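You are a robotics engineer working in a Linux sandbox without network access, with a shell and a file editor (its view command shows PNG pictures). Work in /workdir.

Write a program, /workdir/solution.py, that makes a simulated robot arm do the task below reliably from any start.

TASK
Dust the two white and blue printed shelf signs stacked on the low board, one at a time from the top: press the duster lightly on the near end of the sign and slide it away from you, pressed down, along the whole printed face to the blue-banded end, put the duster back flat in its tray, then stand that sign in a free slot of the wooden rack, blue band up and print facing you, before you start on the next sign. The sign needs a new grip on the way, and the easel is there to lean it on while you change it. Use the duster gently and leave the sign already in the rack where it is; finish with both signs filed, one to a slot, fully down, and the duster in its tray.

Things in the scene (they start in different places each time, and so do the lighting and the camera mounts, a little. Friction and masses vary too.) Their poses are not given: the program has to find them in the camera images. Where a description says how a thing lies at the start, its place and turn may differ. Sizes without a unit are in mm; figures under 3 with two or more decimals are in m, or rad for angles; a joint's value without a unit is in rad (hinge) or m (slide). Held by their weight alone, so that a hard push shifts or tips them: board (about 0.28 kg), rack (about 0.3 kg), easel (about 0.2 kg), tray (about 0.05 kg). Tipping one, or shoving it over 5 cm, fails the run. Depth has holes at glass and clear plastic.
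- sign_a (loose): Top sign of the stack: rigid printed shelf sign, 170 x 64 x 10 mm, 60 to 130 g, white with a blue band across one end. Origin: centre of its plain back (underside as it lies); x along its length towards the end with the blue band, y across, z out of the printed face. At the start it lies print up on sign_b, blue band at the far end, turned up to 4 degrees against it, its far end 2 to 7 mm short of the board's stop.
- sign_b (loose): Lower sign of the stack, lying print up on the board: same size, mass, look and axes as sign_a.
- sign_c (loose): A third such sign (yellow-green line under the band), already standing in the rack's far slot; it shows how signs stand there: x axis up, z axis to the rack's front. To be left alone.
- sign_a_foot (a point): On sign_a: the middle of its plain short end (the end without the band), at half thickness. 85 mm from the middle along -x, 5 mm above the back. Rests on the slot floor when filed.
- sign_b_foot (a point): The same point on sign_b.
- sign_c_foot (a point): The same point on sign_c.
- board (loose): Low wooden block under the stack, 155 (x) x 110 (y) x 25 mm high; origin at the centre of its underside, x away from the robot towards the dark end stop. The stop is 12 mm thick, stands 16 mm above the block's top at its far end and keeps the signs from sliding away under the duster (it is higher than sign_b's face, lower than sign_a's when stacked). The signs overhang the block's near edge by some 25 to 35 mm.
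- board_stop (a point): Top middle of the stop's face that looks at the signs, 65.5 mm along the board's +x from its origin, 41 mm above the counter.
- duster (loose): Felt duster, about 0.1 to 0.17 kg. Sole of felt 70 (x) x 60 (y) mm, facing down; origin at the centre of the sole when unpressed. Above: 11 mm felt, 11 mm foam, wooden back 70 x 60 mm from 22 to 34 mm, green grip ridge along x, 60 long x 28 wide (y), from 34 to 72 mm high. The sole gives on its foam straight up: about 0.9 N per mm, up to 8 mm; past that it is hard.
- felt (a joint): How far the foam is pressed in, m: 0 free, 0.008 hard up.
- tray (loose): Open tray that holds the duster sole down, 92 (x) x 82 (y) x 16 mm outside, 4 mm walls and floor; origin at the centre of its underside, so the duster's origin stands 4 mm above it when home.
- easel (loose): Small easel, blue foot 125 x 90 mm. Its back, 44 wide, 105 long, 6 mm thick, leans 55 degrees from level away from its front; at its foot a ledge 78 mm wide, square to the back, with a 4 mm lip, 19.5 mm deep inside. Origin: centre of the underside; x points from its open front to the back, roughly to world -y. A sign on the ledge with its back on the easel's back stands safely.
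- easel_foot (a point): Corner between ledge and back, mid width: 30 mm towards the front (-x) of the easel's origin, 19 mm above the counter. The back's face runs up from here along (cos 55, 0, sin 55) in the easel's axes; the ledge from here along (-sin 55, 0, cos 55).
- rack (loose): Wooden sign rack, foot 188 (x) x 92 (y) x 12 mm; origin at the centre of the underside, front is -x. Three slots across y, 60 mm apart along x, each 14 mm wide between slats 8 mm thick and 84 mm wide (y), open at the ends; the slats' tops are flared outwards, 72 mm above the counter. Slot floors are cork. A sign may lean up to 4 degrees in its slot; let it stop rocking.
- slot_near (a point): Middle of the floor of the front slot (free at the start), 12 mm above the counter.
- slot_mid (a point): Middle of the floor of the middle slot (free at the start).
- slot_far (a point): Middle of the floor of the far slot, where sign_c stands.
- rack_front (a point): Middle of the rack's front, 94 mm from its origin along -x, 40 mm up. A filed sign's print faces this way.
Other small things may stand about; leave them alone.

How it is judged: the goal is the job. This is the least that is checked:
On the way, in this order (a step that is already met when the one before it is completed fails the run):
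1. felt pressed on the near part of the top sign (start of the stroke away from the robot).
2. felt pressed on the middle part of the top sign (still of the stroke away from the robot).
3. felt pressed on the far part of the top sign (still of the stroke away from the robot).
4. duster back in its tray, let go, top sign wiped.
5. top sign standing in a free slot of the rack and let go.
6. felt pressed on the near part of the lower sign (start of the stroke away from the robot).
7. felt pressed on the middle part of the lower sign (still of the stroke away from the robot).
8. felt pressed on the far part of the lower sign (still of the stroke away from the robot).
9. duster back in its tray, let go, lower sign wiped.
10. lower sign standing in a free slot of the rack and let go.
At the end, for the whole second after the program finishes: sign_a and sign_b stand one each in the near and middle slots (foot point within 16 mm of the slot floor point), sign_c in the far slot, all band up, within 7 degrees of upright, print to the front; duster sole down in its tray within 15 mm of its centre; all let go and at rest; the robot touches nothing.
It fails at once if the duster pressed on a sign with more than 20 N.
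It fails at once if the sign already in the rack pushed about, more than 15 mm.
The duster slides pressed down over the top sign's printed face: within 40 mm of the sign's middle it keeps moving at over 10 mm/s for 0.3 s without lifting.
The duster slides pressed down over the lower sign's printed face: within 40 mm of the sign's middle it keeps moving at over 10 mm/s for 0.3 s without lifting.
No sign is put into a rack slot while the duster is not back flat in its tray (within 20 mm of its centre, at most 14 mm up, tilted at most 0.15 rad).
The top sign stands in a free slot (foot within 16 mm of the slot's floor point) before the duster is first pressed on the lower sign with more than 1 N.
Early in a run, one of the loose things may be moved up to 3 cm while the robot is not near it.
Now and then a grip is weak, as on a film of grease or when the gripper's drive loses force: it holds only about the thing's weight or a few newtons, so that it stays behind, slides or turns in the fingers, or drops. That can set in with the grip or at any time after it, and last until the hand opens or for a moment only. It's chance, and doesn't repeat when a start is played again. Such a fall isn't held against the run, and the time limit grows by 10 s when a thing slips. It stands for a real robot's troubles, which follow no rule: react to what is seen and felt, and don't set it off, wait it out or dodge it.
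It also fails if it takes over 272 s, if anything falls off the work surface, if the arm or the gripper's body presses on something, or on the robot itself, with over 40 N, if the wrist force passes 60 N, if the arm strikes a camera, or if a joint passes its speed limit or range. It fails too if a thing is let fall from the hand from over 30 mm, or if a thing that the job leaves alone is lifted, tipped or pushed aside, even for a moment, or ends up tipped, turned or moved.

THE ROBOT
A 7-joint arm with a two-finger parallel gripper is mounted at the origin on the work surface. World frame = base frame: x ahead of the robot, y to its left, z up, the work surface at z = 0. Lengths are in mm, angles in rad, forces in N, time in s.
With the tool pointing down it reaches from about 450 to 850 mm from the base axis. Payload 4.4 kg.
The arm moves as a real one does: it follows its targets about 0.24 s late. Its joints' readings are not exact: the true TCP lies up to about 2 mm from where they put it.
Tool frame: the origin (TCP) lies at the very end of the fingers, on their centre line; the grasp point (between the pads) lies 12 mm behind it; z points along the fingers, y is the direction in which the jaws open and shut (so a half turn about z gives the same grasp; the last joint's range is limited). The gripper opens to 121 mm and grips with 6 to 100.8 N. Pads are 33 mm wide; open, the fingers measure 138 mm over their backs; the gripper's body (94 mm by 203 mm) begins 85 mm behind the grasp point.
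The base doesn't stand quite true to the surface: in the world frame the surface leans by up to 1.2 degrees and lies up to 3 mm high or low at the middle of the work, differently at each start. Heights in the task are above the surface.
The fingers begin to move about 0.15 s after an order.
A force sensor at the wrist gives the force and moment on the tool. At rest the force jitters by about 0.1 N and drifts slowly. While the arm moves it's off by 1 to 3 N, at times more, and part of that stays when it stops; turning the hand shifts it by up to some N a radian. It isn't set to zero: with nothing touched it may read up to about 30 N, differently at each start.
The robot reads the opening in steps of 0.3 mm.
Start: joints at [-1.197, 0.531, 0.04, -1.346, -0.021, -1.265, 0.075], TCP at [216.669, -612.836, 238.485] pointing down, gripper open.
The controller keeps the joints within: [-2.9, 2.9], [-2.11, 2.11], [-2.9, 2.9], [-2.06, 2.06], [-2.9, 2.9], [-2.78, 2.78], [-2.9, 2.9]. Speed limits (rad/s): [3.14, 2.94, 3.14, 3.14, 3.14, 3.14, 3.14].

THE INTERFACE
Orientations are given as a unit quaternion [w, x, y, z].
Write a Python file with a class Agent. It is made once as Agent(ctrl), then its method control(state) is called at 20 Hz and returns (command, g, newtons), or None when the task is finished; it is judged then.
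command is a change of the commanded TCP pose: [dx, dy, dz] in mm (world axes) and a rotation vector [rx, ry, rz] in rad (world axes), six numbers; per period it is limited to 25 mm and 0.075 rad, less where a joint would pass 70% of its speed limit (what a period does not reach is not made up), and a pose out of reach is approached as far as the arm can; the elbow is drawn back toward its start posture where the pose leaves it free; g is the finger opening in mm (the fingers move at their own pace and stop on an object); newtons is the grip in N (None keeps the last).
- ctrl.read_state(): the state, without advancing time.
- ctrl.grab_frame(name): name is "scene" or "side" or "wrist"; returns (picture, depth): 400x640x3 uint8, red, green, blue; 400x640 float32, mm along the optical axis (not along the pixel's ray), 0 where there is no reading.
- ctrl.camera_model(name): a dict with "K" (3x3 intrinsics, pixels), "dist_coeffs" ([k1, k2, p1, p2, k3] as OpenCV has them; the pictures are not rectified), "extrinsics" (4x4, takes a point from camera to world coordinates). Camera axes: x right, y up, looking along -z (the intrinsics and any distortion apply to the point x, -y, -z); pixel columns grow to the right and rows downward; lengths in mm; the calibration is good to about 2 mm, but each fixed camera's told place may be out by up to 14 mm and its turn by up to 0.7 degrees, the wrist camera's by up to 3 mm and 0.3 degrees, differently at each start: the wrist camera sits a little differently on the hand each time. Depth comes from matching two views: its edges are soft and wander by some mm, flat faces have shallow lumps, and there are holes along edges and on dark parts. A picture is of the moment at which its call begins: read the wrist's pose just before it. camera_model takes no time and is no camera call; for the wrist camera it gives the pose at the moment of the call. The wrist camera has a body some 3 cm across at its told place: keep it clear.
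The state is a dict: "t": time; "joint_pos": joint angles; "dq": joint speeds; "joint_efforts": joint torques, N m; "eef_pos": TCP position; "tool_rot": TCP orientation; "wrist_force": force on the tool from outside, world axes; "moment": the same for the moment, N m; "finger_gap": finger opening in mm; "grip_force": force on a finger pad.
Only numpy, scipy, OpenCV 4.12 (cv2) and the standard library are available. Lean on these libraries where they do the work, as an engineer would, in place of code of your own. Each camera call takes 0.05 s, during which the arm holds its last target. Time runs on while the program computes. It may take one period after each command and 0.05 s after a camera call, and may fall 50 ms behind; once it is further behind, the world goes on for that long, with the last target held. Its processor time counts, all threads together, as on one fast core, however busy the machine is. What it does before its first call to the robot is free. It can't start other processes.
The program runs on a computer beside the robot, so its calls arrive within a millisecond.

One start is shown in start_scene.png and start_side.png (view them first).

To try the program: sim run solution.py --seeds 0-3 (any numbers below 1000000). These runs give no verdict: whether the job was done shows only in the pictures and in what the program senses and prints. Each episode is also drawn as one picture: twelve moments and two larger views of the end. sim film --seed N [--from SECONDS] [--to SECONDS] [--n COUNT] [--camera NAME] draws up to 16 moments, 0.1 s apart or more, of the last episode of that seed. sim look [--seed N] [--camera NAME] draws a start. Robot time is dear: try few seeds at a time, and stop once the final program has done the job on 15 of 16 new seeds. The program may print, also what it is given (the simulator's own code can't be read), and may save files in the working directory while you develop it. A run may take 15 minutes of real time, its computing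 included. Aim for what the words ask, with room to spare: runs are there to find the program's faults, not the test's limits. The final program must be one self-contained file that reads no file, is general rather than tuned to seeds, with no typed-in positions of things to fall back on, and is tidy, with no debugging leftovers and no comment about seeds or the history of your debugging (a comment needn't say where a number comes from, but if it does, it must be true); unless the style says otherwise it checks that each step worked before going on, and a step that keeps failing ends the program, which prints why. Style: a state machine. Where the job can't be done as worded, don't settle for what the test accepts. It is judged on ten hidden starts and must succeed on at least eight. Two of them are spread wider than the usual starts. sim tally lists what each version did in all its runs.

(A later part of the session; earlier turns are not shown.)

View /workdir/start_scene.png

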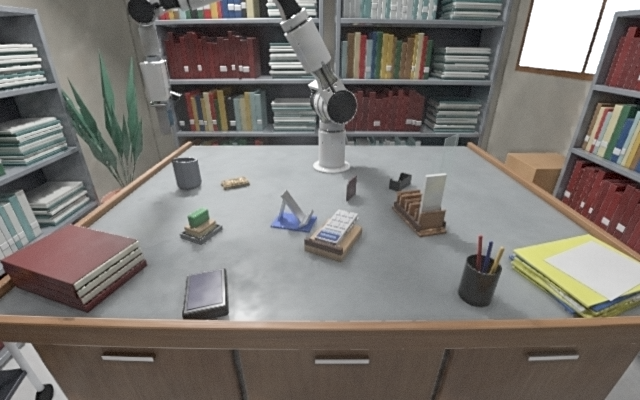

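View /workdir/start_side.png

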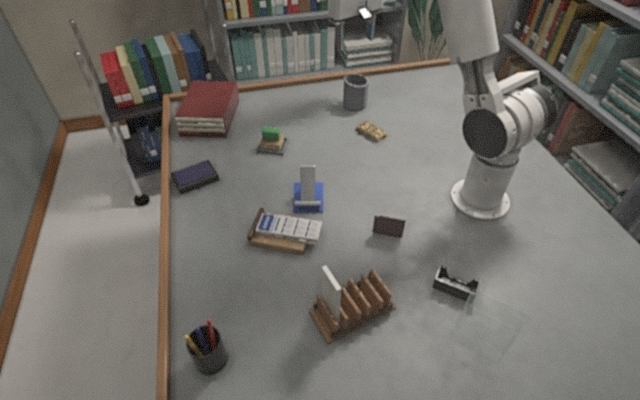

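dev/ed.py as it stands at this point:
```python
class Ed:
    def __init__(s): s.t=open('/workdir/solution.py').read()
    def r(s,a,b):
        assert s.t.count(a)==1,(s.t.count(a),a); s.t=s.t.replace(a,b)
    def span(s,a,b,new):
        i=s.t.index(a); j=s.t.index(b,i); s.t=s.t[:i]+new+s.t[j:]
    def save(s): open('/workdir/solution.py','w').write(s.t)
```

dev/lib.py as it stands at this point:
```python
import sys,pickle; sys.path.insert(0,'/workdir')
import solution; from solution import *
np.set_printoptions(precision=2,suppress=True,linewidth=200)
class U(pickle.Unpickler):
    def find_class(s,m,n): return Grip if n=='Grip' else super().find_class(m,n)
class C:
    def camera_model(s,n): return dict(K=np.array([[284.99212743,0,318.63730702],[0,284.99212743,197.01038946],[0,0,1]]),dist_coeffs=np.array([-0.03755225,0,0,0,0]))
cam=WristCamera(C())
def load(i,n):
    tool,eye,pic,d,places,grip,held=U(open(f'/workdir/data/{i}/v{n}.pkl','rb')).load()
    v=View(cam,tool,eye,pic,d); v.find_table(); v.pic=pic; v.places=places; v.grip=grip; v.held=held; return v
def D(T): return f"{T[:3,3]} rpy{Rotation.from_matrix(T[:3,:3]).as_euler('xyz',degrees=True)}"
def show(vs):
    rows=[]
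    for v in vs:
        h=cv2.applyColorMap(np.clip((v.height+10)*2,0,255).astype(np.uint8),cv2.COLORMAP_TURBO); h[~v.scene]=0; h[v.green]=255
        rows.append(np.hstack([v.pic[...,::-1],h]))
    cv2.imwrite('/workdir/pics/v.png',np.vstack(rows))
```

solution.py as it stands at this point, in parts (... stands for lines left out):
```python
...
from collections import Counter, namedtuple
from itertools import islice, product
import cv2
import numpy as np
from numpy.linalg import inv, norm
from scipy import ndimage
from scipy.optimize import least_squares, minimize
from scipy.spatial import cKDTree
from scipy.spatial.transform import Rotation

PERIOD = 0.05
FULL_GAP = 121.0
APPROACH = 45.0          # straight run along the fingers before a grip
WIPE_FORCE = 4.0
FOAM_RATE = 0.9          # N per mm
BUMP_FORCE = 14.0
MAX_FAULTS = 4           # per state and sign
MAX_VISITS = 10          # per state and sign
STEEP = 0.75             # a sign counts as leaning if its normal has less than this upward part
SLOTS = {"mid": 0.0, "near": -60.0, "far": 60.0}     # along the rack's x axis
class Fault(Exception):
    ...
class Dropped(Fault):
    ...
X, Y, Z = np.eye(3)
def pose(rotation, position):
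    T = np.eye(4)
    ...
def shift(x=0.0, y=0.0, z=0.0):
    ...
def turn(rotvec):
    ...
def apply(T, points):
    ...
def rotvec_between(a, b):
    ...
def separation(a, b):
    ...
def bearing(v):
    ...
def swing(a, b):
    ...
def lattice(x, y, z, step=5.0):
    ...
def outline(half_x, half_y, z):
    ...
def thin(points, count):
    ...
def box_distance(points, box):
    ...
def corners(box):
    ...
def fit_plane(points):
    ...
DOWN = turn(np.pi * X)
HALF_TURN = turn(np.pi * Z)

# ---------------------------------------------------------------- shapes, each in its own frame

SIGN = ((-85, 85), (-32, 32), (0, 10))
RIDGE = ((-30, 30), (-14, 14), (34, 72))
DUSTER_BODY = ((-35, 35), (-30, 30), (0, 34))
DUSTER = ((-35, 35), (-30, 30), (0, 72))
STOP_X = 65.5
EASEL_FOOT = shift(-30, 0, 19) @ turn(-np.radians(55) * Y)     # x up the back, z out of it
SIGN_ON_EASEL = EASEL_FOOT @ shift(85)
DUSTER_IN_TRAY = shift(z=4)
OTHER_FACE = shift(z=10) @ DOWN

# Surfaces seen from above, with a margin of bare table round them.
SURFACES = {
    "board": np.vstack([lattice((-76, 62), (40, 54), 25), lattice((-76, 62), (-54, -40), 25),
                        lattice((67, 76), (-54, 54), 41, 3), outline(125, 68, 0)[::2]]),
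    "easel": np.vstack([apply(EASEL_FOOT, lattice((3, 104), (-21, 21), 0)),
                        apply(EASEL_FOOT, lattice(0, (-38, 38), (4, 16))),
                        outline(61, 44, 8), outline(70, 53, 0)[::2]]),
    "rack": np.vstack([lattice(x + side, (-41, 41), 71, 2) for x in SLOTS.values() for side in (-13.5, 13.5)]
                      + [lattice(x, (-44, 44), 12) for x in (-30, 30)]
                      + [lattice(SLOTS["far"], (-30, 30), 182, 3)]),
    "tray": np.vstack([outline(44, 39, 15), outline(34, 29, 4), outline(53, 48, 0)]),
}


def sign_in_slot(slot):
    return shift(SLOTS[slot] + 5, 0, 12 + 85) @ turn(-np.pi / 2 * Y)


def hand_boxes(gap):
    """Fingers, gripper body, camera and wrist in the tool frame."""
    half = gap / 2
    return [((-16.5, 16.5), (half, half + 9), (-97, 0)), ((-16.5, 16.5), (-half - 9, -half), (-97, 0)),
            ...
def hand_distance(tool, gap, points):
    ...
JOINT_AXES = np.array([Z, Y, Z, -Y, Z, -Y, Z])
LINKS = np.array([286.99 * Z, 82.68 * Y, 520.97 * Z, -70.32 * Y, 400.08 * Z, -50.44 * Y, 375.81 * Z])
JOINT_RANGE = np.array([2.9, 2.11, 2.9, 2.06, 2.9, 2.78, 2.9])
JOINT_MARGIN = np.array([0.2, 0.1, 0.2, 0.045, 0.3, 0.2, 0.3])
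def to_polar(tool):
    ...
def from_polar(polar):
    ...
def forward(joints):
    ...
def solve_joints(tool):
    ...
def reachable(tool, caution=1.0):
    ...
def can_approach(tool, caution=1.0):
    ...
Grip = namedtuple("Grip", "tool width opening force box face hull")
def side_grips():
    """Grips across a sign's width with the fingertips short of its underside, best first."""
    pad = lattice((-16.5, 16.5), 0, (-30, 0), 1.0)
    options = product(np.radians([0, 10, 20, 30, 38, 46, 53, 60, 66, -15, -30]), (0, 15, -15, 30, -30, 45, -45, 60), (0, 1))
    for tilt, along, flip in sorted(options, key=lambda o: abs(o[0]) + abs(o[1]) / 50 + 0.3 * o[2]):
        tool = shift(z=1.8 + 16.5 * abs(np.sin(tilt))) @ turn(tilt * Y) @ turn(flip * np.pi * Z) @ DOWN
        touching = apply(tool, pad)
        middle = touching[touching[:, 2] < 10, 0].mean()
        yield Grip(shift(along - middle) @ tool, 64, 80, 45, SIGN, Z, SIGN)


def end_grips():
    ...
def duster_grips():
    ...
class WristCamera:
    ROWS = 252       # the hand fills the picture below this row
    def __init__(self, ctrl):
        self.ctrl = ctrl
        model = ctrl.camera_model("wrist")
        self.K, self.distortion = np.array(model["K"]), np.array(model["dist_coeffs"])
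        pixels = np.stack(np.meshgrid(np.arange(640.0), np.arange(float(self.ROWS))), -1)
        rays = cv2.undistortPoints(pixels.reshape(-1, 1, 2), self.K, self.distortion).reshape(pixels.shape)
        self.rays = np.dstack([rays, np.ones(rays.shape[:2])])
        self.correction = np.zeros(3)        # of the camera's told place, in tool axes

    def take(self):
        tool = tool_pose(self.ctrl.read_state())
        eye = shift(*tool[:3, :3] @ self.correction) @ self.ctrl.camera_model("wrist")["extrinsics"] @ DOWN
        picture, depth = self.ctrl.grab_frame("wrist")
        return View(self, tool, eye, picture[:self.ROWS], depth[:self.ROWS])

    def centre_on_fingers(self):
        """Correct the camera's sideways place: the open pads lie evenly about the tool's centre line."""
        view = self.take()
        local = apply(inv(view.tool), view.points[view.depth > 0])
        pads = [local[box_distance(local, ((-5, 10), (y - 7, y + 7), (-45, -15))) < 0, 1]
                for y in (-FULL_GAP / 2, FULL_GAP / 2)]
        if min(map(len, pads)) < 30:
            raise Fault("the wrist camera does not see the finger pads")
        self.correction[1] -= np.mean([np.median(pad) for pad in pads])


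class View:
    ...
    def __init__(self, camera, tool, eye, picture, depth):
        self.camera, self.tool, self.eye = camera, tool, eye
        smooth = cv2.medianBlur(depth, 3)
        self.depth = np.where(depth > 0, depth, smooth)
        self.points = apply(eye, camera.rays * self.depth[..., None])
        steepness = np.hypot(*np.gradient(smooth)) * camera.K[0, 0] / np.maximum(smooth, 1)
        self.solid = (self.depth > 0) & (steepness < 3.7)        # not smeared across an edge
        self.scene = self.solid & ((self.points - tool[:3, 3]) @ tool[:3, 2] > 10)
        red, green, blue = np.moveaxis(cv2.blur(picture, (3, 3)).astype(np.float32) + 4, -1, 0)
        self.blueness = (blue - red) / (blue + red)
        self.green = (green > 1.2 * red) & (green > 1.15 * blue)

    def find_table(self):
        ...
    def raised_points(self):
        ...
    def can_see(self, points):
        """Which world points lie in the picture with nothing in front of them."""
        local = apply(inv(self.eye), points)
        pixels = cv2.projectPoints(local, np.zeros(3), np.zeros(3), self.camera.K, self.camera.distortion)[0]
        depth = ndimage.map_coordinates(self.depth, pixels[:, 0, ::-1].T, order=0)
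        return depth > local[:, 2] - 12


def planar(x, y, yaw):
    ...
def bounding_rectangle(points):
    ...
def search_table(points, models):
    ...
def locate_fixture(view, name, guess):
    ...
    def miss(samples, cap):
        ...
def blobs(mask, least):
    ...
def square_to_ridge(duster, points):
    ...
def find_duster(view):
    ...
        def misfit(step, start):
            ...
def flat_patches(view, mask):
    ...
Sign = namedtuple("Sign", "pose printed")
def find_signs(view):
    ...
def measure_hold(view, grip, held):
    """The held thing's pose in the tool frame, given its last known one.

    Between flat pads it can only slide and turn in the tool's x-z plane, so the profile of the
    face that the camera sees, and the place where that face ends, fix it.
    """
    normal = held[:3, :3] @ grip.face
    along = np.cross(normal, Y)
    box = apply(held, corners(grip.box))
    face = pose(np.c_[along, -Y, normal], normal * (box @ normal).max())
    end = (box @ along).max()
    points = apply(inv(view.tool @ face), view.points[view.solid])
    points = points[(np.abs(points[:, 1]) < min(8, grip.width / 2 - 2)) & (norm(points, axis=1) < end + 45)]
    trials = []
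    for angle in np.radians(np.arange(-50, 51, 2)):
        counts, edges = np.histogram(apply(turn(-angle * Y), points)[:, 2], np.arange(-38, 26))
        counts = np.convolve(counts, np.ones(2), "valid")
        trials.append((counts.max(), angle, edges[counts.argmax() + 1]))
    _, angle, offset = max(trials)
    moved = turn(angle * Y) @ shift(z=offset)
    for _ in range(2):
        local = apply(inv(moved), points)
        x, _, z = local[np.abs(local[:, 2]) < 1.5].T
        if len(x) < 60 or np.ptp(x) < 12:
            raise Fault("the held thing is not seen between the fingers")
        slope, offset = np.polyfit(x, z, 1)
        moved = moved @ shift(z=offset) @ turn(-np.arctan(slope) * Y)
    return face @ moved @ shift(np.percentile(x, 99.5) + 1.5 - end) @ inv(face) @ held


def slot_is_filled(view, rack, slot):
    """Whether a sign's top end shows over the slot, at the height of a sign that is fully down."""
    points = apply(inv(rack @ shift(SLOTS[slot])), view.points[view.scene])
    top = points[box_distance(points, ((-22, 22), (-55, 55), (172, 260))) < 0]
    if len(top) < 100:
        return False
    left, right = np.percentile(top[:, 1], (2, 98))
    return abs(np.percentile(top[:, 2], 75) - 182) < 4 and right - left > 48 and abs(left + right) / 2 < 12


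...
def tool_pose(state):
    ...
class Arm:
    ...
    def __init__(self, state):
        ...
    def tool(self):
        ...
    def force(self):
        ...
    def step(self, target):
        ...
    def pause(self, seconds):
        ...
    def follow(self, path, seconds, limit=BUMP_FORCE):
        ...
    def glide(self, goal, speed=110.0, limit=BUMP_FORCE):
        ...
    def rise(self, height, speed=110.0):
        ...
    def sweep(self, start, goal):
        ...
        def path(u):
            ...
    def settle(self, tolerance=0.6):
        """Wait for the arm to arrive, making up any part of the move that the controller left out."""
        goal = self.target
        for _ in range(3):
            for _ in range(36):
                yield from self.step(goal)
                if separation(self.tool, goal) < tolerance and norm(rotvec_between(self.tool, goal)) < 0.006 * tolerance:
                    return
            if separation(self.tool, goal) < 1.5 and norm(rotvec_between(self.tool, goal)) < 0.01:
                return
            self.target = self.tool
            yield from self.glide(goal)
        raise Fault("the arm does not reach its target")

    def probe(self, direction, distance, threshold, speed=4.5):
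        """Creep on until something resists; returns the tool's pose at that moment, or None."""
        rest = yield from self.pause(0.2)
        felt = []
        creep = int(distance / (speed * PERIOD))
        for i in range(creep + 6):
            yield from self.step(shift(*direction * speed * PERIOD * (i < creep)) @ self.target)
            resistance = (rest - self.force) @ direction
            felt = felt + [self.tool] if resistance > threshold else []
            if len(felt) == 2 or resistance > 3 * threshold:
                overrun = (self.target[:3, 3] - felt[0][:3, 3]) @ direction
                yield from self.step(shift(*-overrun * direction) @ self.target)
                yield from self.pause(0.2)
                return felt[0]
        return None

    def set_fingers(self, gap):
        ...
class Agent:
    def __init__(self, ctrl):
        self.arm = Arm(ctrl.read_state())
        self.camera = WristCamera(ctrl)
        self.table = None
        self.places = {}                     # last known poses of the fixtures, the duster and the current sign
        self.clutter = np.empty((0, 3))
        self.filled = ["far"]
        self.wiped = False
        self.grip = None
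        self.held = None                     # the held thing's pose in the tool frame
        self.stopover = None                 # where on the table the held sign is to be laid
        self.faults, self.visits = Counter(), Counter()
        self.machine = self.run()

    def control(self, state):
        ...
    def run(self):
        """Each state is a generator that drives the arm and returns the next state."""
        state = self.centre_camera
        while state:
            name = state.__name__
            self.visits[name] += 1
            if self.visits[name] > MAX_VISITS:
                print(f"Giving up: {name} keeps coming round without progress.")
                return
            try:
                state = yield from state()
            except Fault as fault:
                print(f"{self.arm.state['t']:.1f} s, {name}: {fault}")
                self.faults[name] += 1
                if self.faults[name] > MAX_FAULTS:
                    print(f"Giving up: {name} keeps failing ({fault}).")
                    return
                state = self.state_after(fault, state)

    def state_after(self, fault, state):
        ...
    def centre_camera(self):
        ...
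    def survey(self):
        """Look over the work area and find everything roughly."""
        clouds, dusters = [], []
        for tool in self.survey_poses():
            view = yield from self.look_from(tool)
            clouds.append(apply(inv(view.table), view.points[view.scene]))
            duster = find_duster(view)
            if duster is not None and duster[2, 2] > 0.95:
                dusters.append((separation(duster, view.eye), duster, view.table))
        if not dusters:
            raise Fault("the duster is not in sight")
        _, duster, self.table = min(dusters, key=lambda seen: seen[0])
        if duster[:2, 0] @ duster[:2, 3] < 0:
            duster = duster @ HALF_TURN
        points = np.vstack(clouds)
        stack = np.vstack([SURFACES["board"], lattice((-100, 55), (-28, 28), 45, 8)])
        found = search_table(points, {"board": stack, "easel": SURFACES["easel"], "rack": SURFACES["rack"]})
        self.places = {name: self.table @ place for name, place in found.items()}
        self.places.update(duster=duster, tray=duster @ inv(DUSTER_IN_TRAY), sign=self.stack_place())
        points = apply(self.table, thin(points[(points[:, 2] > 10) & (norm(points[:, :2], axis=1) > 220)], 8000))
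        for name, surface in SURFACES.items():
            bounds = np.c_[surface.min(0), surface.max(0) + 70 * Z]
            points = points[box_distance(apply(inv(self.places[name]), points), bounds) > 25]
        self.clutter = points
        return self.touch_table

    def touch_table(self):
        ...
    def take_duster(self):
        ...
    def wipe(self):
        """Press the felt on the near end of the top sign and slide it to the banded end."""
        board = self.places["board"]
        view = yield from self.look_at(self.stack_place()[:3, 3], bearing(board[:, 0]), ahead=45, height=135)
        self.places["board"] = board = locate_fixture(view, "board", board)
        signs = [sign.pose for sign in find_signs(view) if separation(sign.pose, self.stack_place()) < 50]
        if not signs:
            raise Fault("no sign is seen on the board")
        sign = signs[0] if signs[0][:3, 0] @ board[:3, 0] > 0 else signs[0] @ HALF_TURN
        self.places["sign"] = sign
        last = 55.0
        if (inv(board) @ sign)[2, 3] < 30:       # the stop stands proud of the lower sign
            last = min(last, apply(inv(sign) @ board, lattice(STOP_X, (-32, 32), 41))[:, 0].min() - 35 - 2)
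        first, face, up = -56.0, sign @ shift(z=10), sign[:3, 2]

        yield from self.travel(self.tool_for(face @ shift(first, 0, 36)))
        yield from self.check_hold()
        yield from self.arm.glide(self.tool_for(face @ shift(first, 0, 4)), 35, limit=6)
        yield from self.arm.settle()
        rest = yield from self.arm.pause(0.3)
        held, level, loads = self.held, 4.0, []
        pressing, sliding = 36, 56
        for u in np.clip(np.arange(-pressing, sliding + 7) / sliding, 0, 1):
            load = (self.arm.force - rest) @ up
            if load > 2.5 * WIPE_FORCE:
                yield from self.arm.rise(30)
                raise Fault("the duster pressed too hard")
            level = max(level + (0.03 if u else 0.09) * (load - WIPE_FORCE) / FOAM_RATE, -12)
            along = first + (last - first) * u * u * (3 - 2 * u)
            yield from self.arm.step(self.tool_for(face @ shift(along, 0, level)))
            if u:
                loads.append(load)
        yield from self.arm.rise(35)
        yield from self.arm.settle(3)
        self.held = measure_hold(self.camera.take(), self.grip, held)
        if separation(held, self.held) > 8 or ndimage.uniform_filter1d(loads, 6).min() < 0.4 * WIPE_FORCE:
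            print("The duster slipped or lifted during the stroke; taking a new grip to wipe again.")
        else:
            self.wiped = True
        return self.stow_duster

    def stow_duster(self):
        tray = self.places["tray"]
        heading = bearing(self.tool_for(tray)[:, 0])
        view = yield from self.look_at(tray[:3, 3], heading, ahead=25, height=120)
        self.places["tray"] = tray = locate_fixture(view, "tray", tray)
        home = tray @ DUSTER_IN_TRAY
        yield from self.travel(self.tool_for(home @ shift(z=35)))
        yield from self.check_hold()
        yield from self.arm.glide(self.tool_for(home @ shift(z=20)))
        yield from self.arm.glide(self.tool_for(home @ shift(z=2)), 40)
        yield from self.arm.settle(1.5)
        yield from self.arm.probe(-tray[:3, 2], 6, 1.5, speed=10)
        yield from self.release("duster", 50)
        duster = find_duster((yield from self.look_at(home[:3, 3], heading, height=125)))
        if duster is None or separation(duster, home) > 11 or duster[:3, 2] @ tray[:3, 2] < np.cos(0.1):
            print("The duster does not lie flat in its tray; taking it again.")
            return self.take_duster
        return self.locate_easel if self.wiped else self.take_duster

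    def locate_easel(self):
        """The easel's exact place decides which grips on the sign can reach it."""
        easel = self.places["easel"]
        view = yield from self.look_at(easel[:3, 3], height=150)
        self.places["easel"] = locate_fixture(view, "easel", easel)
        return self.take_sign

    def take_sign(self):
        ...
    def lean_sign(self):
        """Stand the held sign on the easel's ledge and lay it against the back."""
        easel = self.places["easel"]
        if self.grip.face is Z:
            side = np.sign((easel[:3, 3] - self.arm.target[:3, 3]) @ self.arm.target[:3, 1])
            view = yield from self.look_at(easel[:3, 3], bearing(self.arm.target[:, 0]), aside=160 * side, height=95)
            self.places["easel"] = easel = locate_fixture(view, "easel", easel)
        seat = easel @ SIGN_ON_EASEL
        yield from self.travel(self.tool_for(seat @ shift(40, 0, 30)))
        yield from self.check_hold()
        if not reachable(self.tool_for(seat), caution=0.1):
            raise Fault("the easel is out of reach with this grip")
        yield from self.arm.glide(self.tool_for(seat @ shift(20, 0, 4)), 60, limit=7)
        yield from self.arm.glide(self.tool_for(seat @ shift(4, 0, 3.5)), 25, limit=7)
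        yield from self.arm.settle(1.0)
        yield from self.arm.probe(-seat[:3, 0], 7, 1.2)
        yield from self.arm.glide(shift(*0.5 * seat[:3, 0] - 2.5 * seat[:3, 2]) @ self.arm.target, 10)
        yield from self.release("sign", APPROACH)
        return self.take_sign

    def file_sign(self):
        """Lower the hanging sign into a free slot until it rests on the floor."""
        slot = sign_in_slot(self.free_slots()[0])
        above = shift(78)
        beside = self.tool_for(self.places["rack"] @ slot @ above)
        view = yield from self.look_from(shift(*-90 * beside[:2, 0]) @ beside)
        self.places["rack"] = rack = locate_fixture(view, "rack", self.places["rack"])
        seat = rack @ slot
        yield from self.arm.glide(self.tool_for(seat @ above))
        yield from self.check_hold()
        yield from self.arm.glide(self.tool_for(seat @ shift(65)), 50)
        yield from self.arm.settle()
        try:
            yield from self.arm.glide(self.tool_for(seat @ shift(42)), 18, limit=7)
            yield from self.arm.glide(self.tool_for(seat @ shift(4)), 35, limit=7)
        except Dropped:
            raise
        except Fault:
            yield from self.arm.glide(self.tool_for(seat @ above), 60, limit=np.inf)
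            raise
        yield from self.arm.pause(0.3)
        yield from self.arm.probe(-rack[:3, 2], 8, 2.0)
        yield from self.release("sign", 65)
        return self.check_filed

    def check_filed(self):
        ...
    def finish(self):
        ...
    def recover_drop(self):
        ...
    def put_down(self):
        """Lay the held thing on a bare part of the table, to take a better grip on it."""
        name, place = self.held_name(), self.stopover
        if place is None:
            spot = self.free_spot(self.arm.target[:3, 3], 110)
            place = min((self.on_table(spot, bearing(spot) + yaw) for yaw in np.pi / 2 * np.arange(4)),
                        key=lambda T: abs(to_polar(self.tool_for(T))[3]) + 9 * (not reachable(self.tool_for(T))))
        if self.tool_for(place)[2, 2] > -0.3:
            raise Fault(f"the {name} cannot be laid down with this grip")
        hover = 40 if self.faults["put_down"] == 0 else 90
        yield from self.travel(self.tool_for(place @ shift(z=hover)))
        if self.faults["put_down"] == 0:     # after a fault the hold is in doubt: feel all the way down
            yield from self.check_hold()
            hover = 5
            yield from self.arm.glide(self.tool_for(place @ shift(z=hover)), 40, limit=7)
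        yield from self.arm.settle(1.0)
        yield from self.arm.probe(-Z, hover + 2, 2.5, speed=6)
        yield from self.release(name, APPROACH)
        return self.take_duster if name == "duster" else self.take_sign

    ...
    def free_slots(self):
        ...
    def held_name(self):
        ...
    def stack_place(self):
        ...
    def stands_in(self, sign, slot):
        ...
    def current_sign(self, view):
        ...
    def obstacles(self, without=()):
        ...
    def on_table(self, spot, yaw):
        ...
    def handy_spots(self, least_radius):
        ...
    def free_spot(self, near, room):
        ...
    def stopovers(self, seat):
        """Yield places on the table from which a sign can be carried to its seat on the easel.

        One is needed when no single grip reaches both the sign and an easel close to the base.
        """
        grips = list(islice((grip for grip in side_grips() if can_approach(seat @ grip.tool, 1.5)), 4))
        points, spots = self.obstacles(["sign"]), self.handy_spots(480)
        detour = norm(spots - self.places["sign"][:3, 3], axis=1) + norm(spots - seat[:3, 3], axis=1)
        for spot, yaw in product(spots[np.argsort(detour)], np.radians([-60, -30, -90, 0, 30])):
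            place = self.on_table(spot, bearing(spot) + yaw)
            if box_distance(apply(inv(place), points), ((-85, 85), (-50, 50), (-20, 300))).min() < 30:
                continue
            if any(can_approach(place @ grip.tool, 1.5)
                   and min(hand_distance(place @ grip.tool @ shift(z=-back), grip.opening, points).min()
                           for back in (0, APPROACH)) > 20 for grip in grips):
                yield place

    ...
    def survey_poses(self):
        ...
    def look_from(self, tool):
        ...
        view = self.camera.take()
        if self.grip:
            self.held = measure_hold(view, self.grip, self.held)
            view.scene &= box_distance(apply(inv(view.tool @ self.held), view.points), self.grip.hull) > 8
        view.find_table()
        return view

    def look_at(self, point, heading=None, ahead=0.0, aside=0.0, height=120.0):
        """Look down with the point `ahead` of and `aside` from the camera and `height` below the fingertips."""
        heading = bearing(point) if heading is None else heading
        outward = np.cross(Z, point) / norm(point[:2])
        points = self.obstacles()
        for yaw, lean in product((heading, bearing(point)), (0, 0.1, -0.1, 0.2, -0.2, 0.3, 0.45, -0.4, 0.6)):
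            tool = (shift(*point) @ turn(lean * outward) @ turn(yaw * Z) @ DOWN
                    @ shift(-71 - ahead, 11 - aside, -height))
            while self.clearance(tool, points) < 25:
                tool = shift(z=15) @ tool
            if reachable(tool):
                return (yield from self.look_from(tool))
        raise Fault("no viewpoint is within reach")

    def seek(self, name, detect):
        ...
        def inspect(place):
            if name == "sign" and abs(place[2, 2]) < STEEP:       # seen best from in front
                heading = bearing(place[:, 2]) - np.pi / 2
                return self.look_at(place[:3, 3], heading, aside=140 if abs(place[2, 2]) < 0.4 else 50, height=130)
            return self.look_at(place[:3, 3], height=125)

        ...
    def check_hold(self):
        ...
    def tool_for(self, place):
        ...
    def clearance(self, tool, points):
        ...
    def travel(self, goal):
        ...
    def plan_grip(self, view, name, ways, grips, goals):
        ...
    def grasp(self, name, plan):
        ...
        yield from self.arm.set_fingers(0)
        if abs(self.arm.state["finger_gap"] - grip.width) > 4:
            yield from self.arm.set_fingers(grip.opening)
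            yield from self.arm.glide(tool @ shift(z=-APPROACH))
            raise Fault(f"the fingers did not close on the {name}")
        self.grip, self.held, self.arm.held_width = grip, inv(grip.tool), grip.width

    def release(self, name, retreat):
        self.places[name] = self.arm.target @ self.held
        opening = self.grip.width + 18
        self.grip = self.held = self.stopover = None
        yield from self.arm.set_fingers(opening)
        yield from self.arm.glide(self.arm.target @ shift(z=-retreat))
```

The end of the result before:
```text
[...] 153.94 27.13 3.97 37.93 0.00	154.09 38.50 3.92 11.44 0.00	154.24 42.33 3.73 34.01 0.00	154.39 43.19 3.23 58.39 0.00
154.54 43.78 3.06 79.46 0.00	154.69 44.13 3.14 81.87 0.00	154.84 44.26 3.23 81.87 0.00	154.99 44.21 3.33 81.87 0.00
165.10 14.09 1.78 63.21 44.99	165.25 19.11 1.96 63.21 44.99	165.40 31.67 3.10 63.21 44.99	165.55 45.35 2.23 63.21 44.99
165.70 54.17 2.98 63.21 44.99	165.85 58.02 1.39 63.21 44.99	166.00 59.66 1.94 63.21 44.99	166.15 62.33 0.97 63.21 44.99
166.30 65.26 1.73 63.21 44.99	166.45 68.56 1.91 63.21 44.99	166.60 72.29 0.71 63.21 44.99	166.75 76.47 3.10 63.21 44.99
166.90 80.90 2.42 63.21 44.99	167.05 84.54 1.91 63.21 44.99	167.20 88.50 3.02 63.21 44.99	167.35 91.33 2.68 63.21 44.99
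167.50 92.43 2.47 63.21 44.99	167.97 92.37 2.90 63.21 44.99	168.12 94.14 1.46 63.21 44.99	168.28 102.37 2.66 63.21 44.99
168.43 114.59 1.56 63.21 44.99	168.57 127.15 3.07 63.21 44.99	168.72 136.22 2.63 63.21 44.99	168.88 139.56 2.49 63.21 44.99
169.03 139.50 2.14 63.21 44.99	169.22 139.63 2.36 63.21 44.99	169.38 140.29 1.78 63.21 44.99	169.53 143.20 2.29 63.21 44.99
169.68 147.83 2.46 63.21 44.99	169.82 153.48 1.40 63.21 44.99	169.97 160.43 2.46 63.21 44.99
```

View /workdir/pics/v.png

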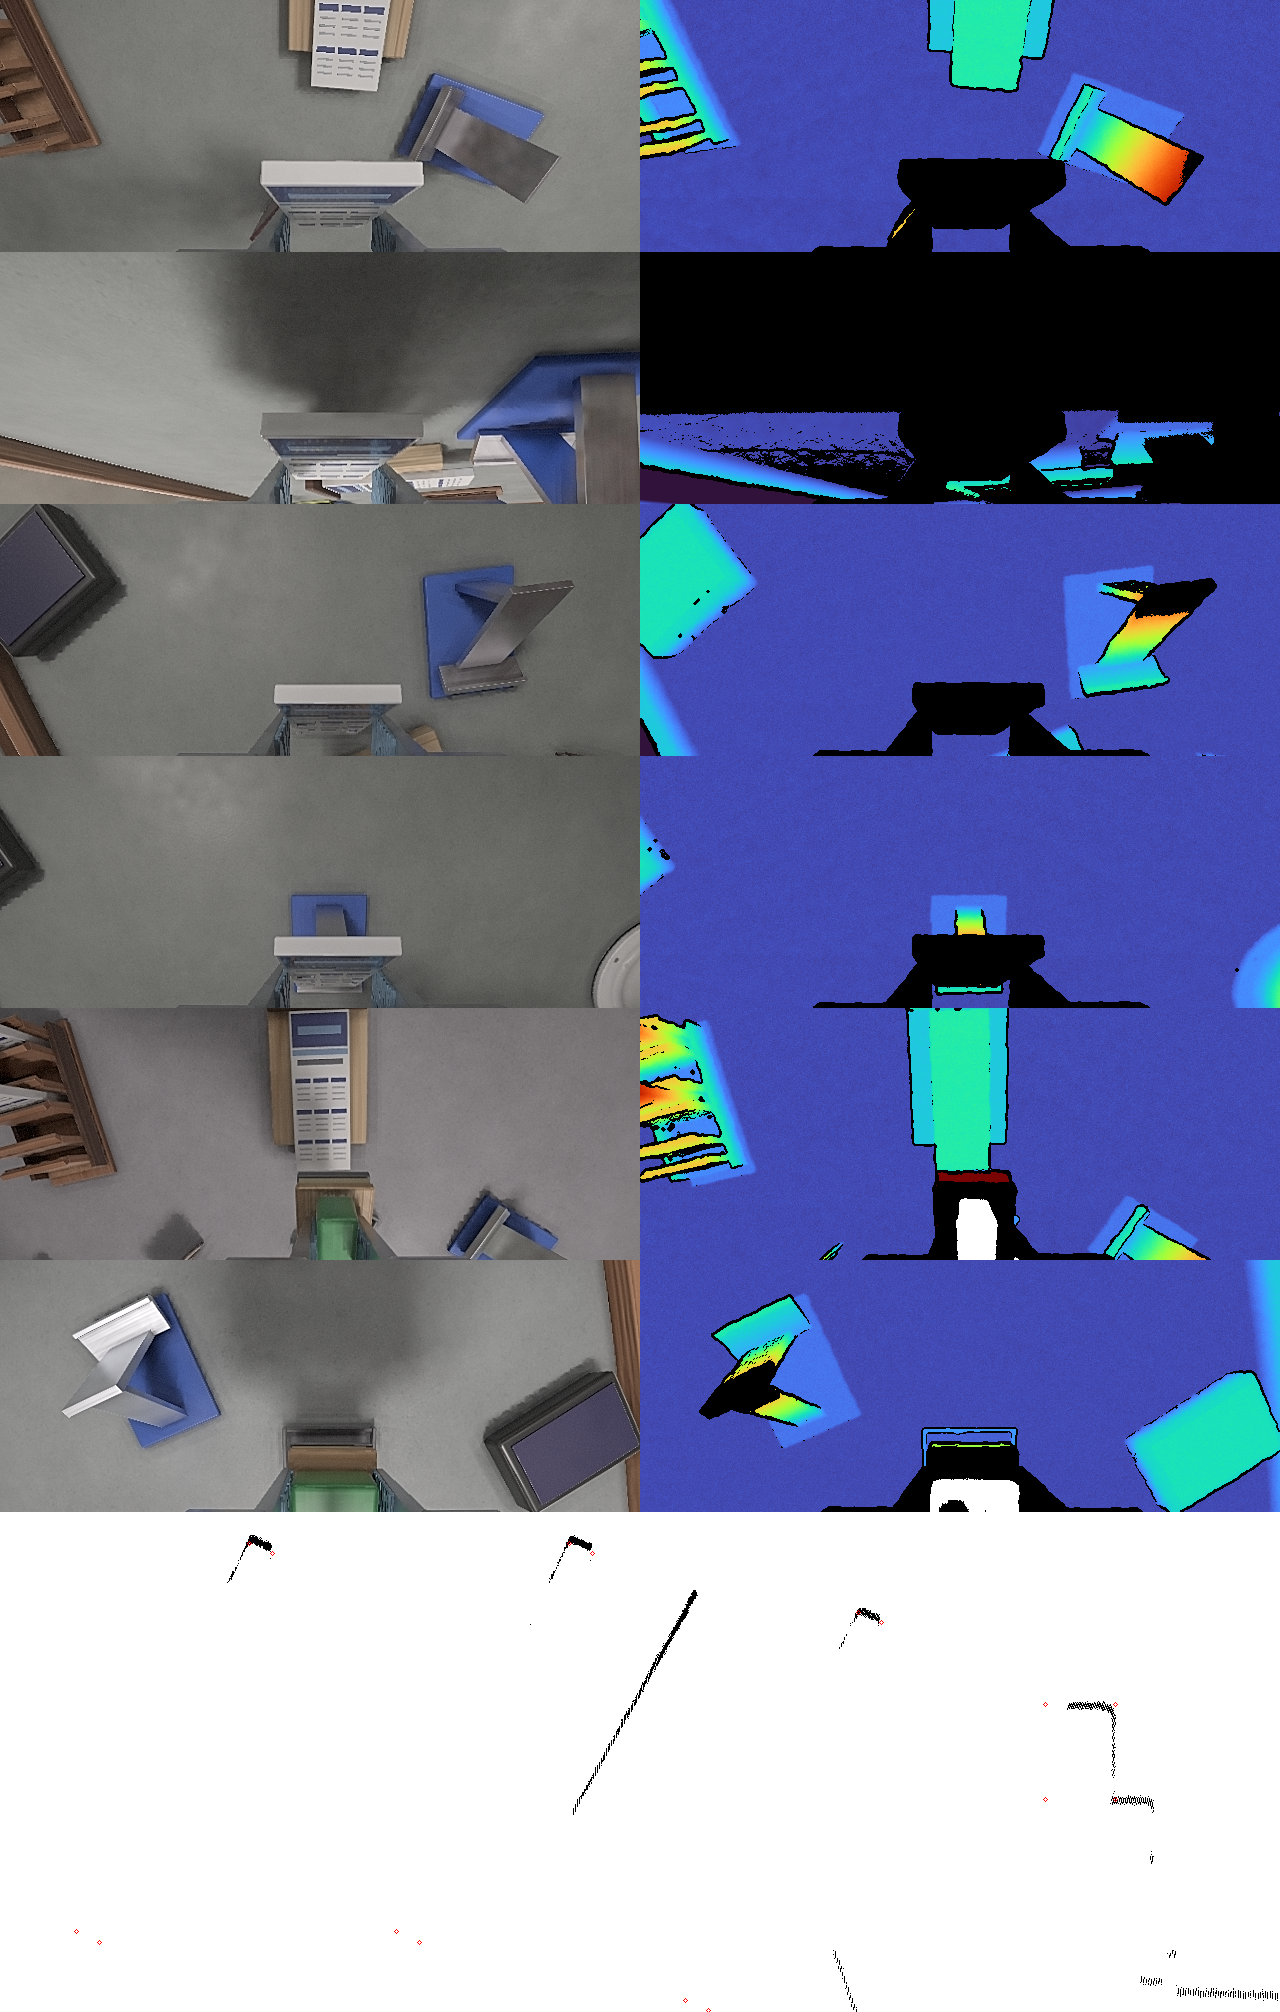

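```bash
cd /workdir/dev; python3 - <<'E'
from ed import Ed
e=Ed()
e.span("    points = apply(inv(view.tool @ face), view.points[view.solid])","def slot_is_filled",'''    points = apply(inv(view.tool @ face), view.points[view.depth > 0])
    points = points[(np.abs(points[:, 1]) < min(8, grip.width / 2 - 2)) & (norm(points, axis=1) < max(end, 60) + 45)]
    profile = np.unique(np.rint(points * (1, 0, 1) / 1.5), axis=0, return_index=True)[1]
    pad = apply(inv(face), corners(PAD))
    trials = []
    for angle in np.radians(np.arange(-50, 51)):
        back = turn(-angle * Y)
        span = apply(back, pad)[:, 2]       # the face must cross the pads
        x, _, z = apply(back, points[profile]).T
        offsets = np.arange(span.min() + 1, span.max())
        filled = np.histogram2d(z, x, (offsets, np.arange(-200, 200, 4)))[0] > 0
        lengths = (filled[1:] | filled[:-1]).sum(1)
        trials.append((lengths.max() - 3 * abs(angle), angle, offsets[lengths.argmax() + 1]))
    _, angle, offset = max(trials)
    moved = turn(angle * Y) @ shift(z=offset)
    for _ in range(3):
        x, _, z = apply(inv(moved), points).T
        on_face = np.abs(z) < 1.5
        if on_face.sum() < 60 or np.ptp(x[on_face]) < 12:
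            raise Fault("the held thing is not seen between the fingers")
        edge = np.percentile(x[on_face], 99.5) + 0.7
        flat = on_face & (x < edge - 5)     # depth rounds the edge off
        slope, offset = np.polyfit(x[flat], z[flat], 1)
        moved = moved @ shift(z=offset) @ turn(-np.arctan(slope) * Y)
    return face @ moved @ shift(edge - end) @ inv(face) @ held


''')
e.r("STOP_X = 65.5","PAD = ((-16.5, 16.5), (0, 0), (-57, 0))      # in the tool frame\nSTOP_X = 65.5")
e.r("lattice((-16.5, 16.5), 0, (-30, 0), 1.0)","lattice(*PAD, 1.0)")
e.r("""        self.solid = (self.depth > 0) & (steepness < 3.7)        # not smeared across an edge
        self.scene = self.solid & ((self.points - tool[:3, 3]) @ tool[:3, 2] > 10)
""","""        solid = (self.depth > 0) & (steepness < 3.7)        # not smeared across an edge
        self.scene = solid & (box_distance(apply(inv(tool), self.points), HAND_IN_VIEW) > 0)
""")
e.r("STOP_X = 65.5","HAND_IN_VIEW = ((-50, 35), (-112, 112), (-250, 10))\nSTOP_X = 65.5")
e.r("\n\ndef sign_in_slot",'''BOUNDS = {
    "board": ((-112, 78), (-55, 55), (0, 45)),       # with the stack
    "easel": ((-63, 63), (-45, 45), (0, 105)),
    "rack": ((-94, 94), (-46, 46), (0, 182)),        # with its signs
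    "tray": ((-46, 46), (-41, 41), (0, 16)),
    "duster": DUSTER,
    "sign": SIGN,
}


def sign_in_slot''')
e.r("""        for name, surface in SURFACES.items():
            bounds = np.c_[surface.min(0), surface.max(0) + 70 * Z]
""","""        for name, bounds in BOUNDS.items():
""")
e.r("""        self.correction = np.zeros(3) ""","""        self.mount = inv(tool_pose(ctrl.read_state())) @ model["extrinsics"] @ DOWN
        self.correction = np.zeros(3) """)
e.r("    def centre_on_fingers(",'''    def project(self, points):
        """Pixels of points given in the camera's frame."""
        return cv2.projectPoints(points, np.zeros(3), np.zeros(3), self.K, self.distortion)[0][:, 0]

    def would_see(self, region, held):
        """Whether a region is all in the picture and clear of a held thing; both are corners in the tool frame."""
        region, held = (cv2.convexHull(self.project(apply(inv(self.mount), points)).astype(np.float32))
                        for points in (region, held))
        inside = np.all((region > 8) & (region < (632, self.ROWS - 8)))
        return inside and cv2.intersectConvexConvex(region, held)[0] <= 0

    def centre_on_fingers(''')
e.r("""        pixels = cv2.projectPoints(local, np.zeros(3), np.zeros(3), self.camera.K, self.camera.distortion)[0]
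        depth = ndimage.map_coordinates(self.depth, pixels[:, 0, ::-1].T, order=0)""","""        depth = ndimage.map_coordinates(self.depth, self.camera.project(local)[:, ::-1].T, order=0)""")
e.span("    def look_at(self","    def seek(",'''    def viewpoint(self, point, heading, height, ahead, aside, obstacles):
        """A tool pose within reach that looks down at a point, or None.

        The point lies `ahead` of and `aside` from the camera and at least `height` below the
        fingertips. Each retry of a state looks from higher up.
        """
        outward = np.cross(Z, point) / norm(point[:2])
        x, y = self.camera.mount[:2, 3]
        for lean in (0, 0.1, -0.1, 0.2, -0.2, 0.3, 0.45, -0.4, 0.6):
            tool = (shift(*point) @ turn(lean * outward) @ turn(heading * Z) @ DOWN
                    @ shift(-x - ahead, -y - aside, -height - 30 * self.retries))
            while self.clearance(tool, obstacles) < 25:
                tool = shift(z=15) @ tool
            if reachable(tool):
                return tool
        return None

    def look_at(self, point, heading=None, height=125.0, aside=0.0):
        for yaw in ([] if heading is None else [heading]) + [bearing(point)]:
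            tool = self.viewpoint(point, yaw, height, 0, aside, self.obstacles())
            if tool is not None:
                return (yield from self.look_from(tool))
        raise Fault("no viewpoint is within reach")

    def locate_past_load(self, name, heading):
        """Locate a fixture afresh from the nearest viewpoint where the held thing does not hide it."""
        region = apply(self.places[name], corners(np.add(BOUNDS[name], ((-10, 10), (-10, 10), (0, 0)))))
        load, obstacles = apply(self.held, corners(self.grip.hull)), self.obstacles()
        for height in (85, 125, 175, 240):
            tools = [self.viewpoint(region.mean(0), heading, height, ahead, aside, obstacles)
                     for ahead, aside in ((25, 0), (50, 0), (0, 135), (0, -135), (0, 175), (0, -175))]
            tools = [T for T in tools if T is not None and self.camera.would_see(apply(inv(T), region), load)]
            if tools:
                tool = min(tools, key=lambda T: separation(T, self.arm.target) + 3 * separation(T, self.places[name]))
                view = yield from self.look_from(tool)
                self.places[name] = locate_fixture(view, name, self.places[name])
                return view
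        raise Fault(f"no viewpoint on the {name} is within reach")

''')
e.span('''        board = self.places["board"]
        view = yield from self.look_at(self.stack''',"        signs = [",'''        view = yield from self.locate_past_load("board", bearing(self.tool_for(self.places["board"])[:, 0]))
        board = self.places["board"]
''')
e.span('''        tray = self.places["tray"]
        heading''',"        home = tray",'''        heading = bearing(self.tool_for(self.places["tray"])[:, 0])
        yield from self.locate_past_load("tray", heading)
        tray = self.places["tray"]
''')
e.span('''        easel = self.places["easel"]
        if self.grip.face is Z''',"        yield from self.travel(self.tool_for(seat @ shift(40",'''        if self.grip.face is Z:
            yield from self.locate_past_load("easel", bearing(self.arm.target[:, 0]))
        seat = self.places["easel"] @ SIGN_ON_EASEL
''')
e.r("yield from self.arm.probe(-tray[:3, 2], 6, 1.5, speed=10)","yield from self.feel_for_support(-tray[:3, 2], 7, speed=10)")
e.r("yield from self.arm.probe(-seat[:3, 0], 7, 1.2)","yield from self.feel_for_support(-seat[:3, 0], 8)")
e.r("yield from self.arm.probe(-rack[:3, 2], 8, 2.0)","yield from self.feel_for_support(-rack[:3, 2], 8)")
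e.r("yield from self.arm.probe(-Z, hover + 2, 2.5, speed=6)","yield from self.feel_for_support(-Z, hover + 3)")
e.r("    def release(self",'''    def feel_for_support(self, direction, distance, speed=CREEP_SPEED):
        """Creep on until the held thing is borne: it pushes back, or it slides in a weak grip."""
        for _ in range(2):
            if (yield from self.arm.probe(direction, distance, 1.5, speed)) is not None:
                return
            before = self.held
            yield from self.check_hold()
            if (self.arm.target @ (before - self.held))[:3, 3] @ direction > 2.5:
                return
        yield from self.arm.glide(shift(*-2 * distance * direction) @ self.arm.target, 40)
        raise Fault("no support is felt where it was seen")

    def release(self''')
e.r("speed=4.5):","speed=CREEP_SPEED):")
e.r("WIPE_FORCE = 4.0","CREEP_SPEED = 4.5        # mm/s, when feeling for something hard\nWIPE_FORCE = 4.0")
e.r("""                    return
            if separation(self.tool, goal) < 1.5""","""                    return
                if min(norm(self.force - rest), norm(self.force - self.force_bias)) > 9:
                    yield from self.step(self.tool)
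                    raise Fault("the hand met something short of its target")
            if separation(self.tool, goal) < 1.5""")
e.r("""        goal = self.target
        for _ in range(3):""","""        goal, rest = self.target, self.force
        for _ in range(3):""")
e.r("            self.visits[name] += 1\n","            self.visits[name] += 1\n            self.retries = self.faults[name]\n")
e.r("        self.machine =","        self.retries = 0\n        self.machine =")
e.r("heading, height=125)))","heading)))")
e.r("self.look_at(place[:3, 3], height=125)","self.look_at(place[:3, 3])")
e.r("""        detour = norm(spots - self.places["sign"][:3, 3], axis=1) + norm(spots - seat[:3, 3], axis=1)
""","""        here = self.places["sign"][:3, 3]
        spots = spots[norm(spots - here, axis=1) > 60]
        detour = norm(spots - here, axis=1) + norm(spots - seat[:3, 3], axis=1)
""")
e.save()
E
python3 - <<'E'
from lib import *
import glob,time
for i in (1321871,1344984,1328319):
  for n in range(5,45):
    try: v=load(i,n)
    except Exception: continue
    if v.grip:
        t=time.time()
        try: print(i,n,v.grip.width,D(v.grip.tool@measure_hold(v,v.grip,inv(v.grip.tool))),'%.2f'%(time.time()-t))
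        except Fault as f: print(i,n,f)
v=load(1321871,43); s=list(find_signs(v))[0].pose; seat=v.places['easel']@SIGN_ON_EASEL
seen=v.raised_points(); seen=seen[box_distance(apply(inv(s),seen),SIGN)>5]
for g in side_grips():
    if can_approach(seat@g.tool): print(D(g.tool),solve_joints(s@g.tool),can_approach(s@g.tool),(hand_distance(s@g.tool,80,seen)<.5).sum())
E
```

```text
Traceback (most recent call last):
  File "<stdin>", line 1, in <module>
  File "/workdir/dev/lib.py", line 8, in <module>
    cam=WristCamera(C())
  File "/workdir/solution.py", line 279, in __init__
    self.mount = inv(tool_pose(ctrl.read_state())) @ model["extrinsics"] @ DOWN
                               ^^^^^^^^^^^^^^^
AttributeError: 'C' object has no attribute 'read_state'
```

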